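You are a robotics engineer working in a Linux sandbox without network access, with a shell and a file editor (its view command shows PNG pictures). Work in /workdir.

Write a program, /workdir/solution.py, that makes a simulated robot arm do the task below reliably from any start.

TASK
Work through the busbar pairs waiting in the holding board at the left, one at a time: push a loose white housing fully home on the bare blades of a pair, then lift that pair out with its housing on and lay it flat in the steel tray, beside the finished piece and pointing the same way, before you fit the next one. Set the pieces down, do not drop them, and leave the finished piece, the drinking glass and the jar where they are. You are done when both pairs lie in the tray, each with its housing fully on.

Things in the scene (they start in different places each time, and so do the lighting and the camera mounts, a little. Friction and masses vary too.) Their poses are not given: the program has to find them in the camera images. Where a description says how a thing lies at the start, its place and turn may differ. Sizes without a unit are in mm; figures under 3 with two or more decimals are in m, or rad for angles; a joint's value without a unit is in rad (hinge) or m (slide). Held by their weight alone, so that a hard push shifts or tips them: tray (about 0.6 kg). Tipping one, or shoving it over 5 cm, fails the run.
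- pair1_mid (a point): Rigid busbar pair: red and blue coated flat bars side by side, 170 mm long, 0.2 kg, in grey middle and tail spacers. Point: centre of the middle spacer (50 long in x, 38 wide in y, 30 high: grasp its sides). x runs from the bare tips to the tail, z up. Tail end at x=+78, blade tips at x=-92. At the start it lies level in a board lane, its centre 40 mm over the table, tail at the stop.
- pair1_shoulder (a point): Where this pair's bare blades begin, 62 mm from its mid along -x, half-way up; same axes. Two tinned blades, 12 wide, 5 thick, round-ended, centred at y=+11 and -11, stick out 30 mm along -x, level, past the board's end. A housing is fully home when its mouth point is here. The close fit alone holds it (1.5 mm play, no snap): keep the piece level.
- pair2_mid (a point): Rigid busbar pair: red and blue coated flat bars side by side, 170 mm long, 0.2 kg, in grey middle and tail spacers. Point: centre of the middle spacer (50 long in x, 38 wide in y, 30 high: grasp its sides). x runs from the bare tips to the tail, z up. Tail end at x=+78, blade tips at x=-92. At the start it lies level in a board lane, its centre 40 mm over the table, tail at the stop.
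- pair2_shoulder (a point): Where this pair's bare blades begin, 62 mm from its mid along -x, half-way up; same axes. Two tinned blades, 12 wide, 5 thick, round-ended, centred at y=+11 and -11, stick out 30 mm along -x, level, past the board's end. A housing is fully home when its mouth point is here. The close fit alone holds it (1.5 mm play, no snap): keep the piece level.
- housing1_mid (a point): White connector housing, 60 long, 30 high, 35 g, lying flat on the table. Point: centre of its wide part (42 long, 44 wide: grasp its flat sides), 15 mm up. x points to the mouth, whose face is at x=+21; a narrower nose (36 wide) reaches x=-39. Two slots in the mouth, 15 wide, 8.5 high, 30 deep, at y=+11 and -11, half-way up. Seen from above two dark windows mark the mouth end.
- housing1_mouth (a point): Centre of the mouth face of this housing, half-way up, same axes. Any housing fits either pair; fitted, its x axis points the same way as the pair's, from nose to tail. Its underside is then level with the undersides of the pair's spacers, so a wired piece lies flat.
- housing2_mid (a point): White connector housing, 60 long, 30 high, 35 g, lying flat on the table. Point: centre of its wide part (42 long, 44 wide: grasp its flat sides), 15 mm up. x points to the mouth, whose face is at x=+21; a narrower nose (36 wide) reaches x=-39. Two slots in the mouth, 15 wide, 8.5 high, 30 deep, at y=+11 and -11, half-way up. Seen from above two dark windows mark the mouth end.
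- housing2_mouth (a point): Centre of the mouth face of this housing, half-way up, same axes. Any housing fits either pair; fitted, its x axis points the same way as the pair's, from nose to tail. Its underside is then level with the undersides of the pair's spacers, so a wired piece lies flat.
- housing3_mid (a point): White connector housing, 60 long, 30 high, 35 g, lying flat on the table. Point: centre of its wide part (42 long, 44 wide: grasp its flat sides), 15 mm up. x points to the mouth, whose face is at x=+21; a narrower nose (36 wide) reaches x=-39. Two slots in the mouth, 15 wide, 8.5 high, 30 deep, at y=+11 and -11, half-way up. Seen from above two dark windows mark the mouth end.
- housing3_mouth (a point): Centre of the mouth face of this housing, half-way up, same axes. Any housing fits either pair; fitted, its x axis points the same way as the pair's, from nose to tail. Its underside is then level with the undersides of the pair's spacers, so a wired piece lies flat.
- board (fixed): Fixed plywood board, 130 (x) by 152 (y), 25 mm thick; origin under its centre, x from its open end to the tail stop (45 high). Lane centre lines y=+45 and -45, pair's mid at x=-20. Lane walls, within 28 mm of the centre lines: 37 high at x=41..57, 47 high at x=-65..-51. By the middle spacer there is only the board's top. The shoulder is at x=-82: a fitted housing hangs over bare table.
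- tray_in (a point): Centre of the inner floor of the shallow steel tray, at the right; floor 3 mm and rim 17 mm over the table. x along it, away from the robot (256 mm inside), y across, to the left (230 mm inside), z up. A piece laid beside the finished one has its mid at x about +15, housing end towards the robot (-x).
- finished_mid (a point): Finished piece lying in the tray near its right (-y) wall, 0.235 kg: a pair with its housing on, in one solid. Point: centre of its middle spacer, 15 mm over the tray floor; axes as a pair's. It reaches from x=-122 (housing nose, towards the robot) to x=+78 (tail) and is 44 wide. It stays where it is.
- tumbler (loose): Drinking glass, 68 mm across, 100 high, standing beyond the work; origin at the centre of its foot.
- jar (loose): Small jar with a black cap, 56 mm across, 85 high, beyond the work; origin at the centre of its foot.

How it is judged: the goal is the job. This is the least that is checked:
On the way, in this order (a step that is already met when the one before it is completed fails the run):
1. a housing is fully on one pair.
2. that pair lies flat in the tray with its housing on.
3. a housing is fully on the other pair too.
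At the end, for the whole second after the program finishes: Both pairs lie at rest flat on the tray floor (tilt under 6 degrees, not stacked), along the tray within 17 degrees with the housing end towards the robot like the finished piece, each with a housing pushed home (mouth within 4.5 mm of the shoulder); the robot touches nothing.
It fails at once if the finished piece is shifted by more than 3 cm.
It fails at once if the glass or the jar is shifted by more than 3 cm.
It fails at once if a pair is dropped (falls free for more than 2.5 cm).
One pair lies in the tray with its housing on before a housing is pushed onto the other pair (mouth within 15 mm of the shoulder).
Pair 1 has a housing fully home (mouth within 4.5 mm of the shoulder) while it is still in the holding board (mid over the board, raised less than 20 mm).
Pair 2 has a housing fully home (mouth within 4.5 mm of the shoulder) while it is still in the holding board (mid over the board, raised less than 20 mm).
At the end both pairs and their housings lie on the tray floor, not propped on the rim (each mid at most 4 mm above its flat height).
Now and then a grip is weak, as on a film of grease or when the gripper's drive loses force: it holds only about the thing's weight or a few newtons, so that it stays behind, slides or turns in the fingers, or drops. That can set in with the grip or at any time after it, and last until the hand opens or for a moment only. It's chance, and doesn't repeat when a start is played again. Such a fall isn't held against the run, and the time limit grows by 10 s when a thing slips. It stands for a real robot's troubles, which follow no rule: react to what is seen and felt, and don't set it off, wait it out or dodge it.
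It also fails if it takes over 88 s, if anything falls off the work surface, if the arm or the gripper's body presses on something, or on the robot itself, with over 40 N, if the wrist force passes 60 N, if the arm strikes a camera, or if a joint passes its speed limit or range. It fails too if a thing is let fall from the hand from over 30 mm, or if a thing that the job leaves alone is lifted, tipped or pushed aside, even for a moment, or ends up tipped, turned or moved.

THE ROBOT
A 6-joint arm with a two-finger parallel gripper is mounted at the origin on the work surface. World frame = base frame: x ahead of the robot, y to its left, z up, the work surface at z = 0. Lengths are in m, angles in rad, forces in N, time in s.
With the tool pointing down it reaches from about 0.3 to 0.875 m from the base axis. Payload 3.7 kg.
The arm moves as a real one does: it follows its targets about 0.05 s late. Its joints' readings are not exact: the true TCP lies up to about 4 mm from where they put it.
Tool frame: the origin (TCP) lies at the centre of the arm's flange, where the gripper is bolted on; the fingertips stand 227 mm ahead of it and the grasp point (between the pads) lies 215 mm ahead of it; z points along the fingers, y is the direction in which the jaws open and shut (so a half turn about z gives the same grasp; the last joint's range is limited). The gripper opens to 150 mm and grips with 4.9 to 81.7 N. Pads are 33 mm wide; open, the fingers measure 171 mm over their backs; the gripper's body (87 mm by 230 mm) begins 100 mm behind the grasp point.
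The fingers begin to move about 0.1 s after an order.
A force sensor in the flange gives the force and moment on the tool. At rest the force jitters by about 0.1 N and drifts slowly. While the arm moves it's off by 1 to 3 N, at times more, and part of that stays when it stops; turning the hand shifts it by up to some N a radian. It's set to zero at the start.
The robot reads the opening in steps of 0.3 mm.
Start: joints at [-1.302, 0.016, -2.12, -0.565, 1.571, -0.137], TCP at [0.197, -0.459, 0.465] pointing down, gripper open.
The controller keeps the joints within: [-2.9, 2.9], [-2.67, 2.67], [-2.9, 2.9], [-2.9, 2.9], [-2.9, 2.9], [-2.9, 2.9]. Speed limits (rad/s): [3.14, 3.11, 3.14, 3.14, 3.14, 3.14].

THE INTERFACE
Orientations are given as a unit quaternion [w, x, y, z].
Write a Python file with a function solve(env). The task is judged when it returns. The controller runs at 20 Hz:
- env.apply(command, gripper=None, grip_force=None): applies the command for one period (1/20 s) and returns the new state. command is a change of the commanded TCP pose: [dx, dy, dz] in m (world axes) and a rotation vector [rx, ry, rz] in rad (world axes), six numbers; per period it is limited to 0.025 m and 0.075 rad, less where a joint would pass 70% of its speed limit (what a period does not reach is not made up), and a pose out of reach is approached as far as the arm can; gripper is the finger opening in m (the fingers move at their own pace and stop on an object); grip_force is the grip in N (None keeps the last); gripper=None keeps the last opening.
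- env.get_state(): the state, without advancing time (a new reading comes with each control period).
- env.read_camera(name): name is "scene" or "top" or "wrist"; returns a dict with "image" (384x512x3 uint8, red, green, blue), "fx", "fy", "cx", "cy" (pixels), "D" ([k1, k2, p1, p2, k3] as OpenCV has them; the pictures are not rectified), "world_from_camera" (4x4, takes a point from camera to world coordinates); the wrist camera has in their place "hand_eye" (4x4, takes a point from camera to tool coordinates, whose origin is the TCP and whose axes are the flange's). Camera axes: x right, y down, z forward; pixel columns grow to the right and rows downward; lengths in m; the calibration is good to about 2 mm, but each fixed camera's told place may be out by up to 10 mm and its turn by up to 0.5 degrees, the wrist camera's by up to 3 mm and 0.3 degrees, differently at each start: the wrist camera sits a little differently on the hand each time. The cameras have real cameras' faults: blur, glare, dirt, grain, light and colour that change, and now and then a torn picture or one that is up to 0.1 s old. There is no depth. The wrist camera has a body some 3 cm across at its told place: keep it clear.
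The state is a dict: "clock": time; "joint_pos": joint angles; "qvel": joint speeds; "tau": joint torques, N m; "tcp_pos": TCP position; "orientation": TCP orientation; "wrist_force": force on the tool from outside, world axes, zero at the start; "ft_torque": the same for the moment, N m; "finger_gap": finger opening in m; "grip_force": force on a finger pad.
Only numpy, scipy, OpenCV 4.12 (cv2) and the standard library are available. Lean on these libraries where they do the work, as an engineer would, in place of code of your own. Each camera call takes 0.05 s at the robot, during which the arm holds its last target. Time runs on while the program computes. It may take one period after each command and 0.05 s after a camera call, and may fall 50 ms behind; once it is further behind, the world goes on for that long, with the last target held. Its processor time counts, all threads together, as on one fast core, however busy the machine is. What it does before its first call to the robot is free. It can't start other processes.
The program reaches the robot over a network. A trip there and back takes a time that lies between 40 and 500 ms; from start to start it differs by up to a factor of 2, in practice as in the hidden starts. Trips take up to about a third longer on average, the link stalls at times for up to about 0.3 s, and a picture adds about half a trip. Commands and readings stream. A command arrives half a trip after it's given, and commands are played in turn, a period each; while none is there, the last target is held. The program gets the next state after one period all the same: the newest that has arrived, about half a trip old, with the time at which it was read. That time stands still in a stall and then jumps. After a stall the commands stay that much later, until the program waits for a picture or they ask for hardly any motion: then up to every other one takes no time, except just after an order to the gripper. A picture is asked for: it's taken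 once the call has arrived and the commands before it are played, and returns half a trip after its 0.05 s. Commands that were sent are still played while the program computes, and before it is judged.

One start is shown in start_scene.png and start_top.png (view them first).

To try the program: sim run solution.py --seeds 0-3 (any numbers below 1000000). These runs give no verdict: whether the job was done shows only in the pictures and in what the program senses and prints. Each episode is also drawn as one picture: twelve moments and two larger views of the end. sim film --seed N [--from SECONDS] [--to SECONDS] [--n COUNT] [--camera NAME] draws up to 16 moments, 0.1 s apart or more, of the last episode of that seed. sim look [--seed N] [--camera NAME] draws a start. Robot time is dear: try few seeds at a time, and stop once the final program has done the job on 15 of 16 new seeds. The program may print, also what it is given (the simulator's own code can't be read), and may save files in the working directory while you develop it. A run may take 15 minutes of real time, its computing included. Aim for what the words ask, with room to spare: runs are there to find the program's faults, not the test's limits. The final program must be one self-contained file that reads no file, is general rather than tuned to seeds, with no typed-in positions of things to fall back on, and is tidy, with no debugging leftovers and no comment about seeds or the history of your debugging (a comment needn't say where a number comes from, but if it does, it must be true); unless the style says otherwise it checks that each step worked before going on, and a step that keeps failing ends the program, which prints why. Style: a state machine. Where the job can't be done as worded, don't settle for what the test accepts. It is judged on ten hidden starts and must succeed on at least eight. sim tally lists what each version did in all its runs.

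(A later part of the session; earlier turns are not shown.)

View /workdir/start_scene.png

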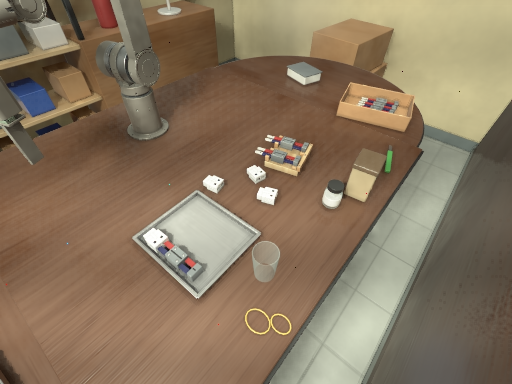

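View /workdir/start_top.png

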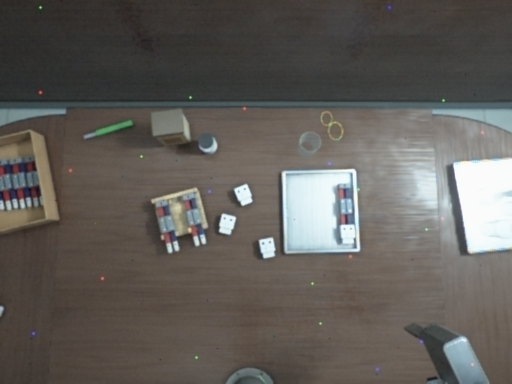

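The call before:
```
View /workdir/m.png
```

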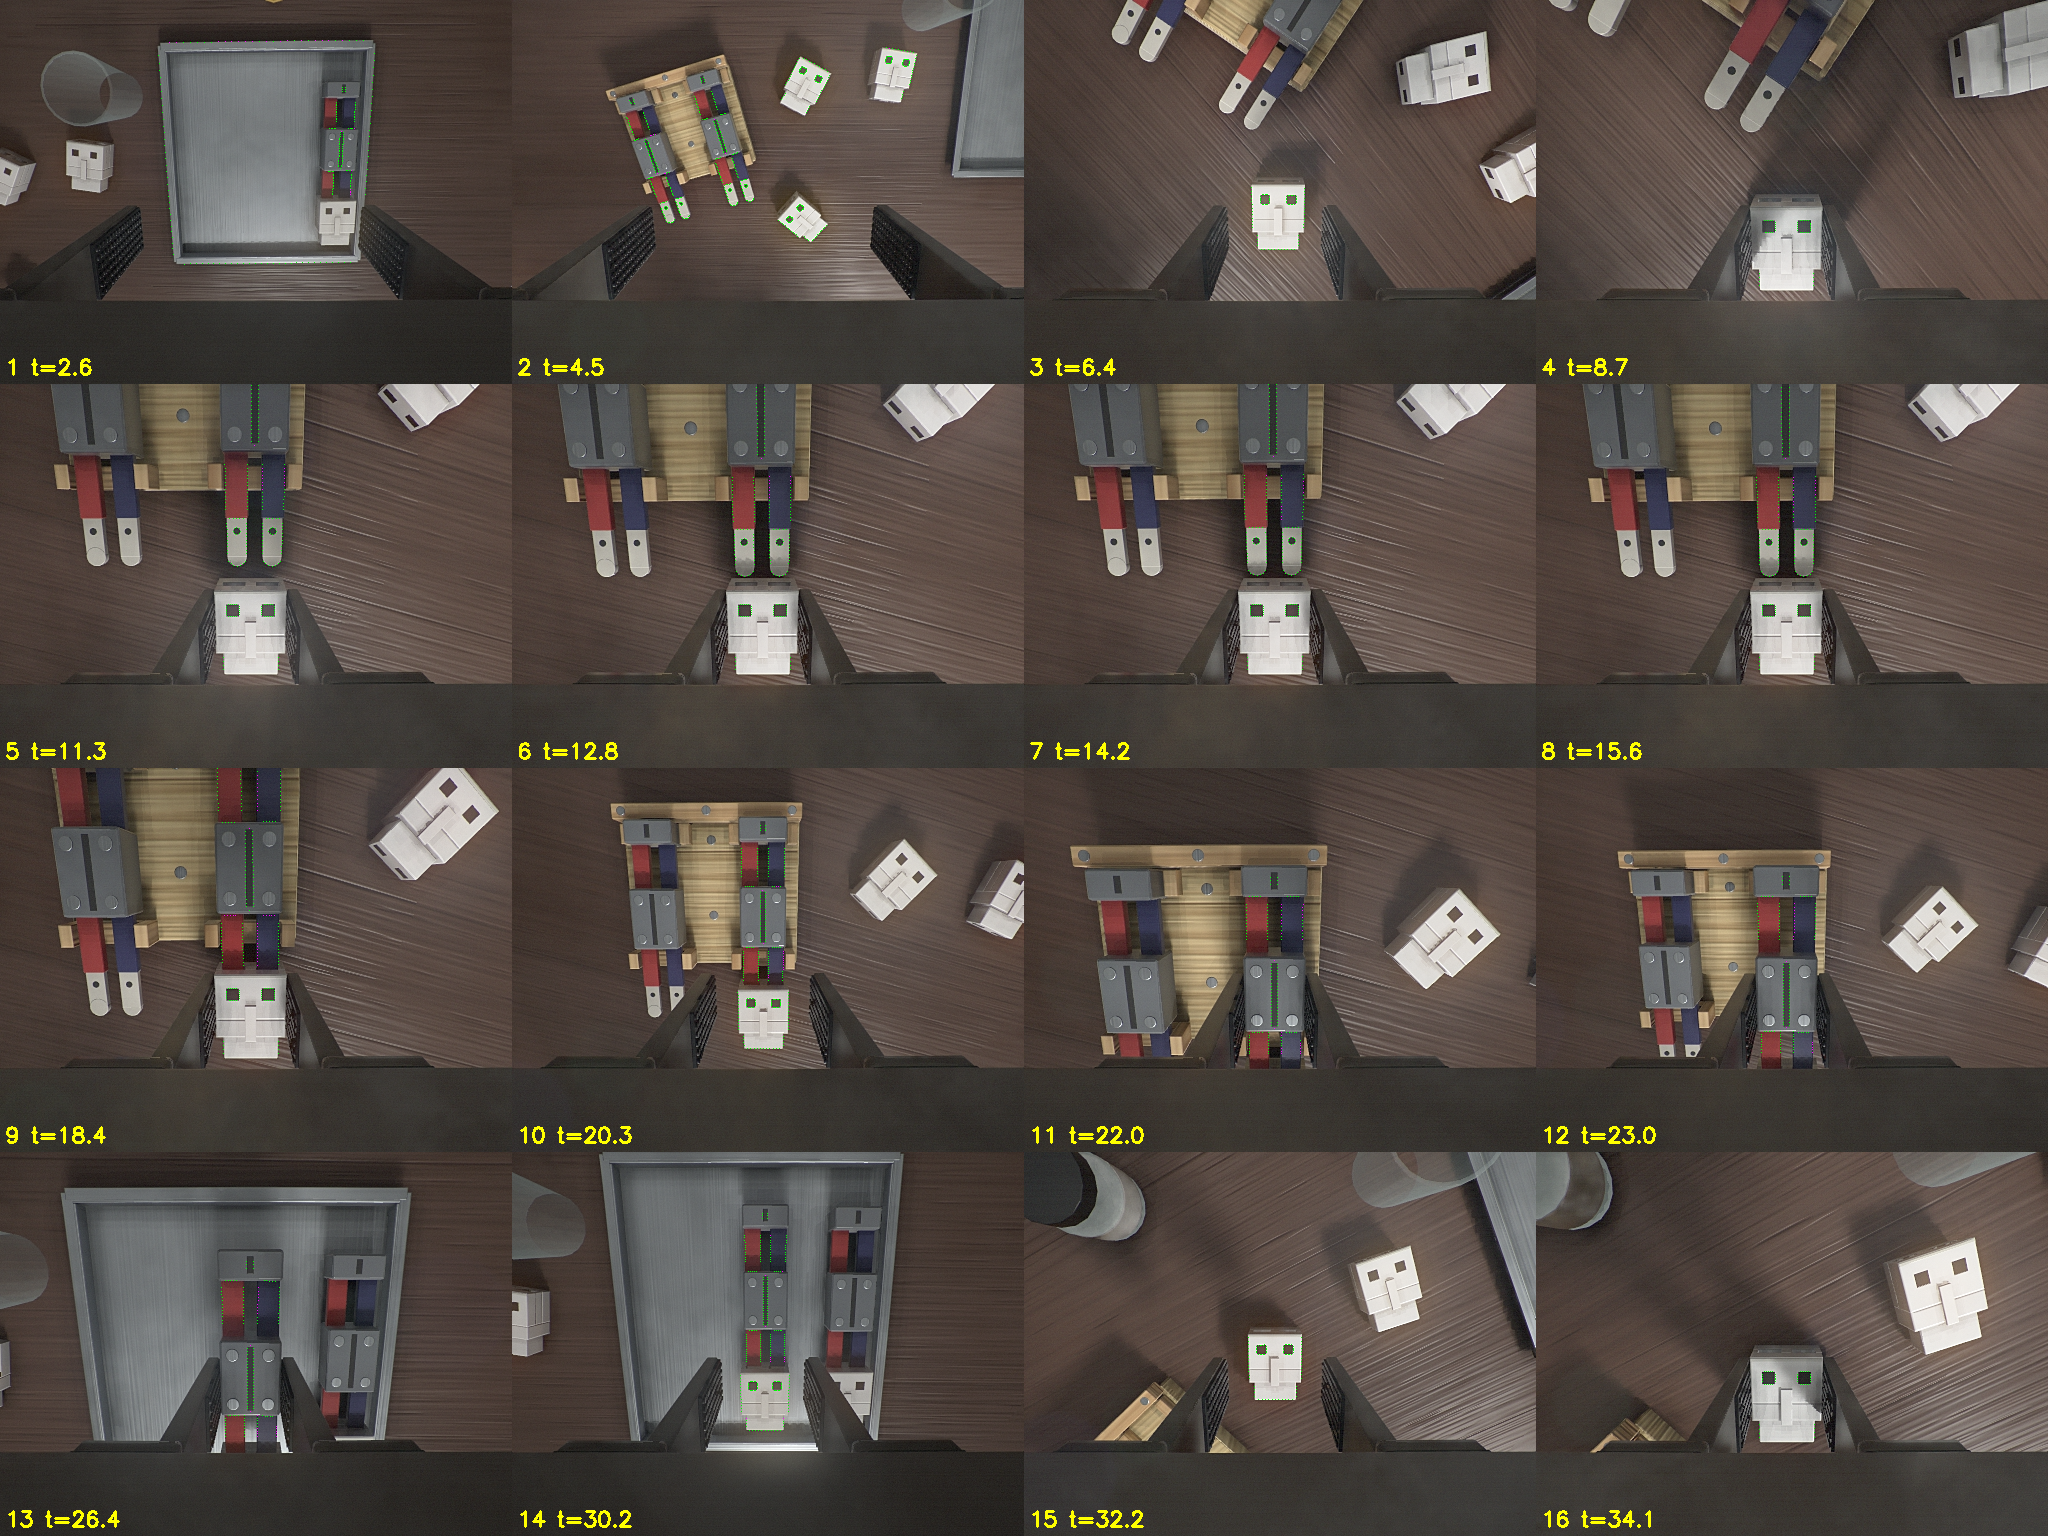

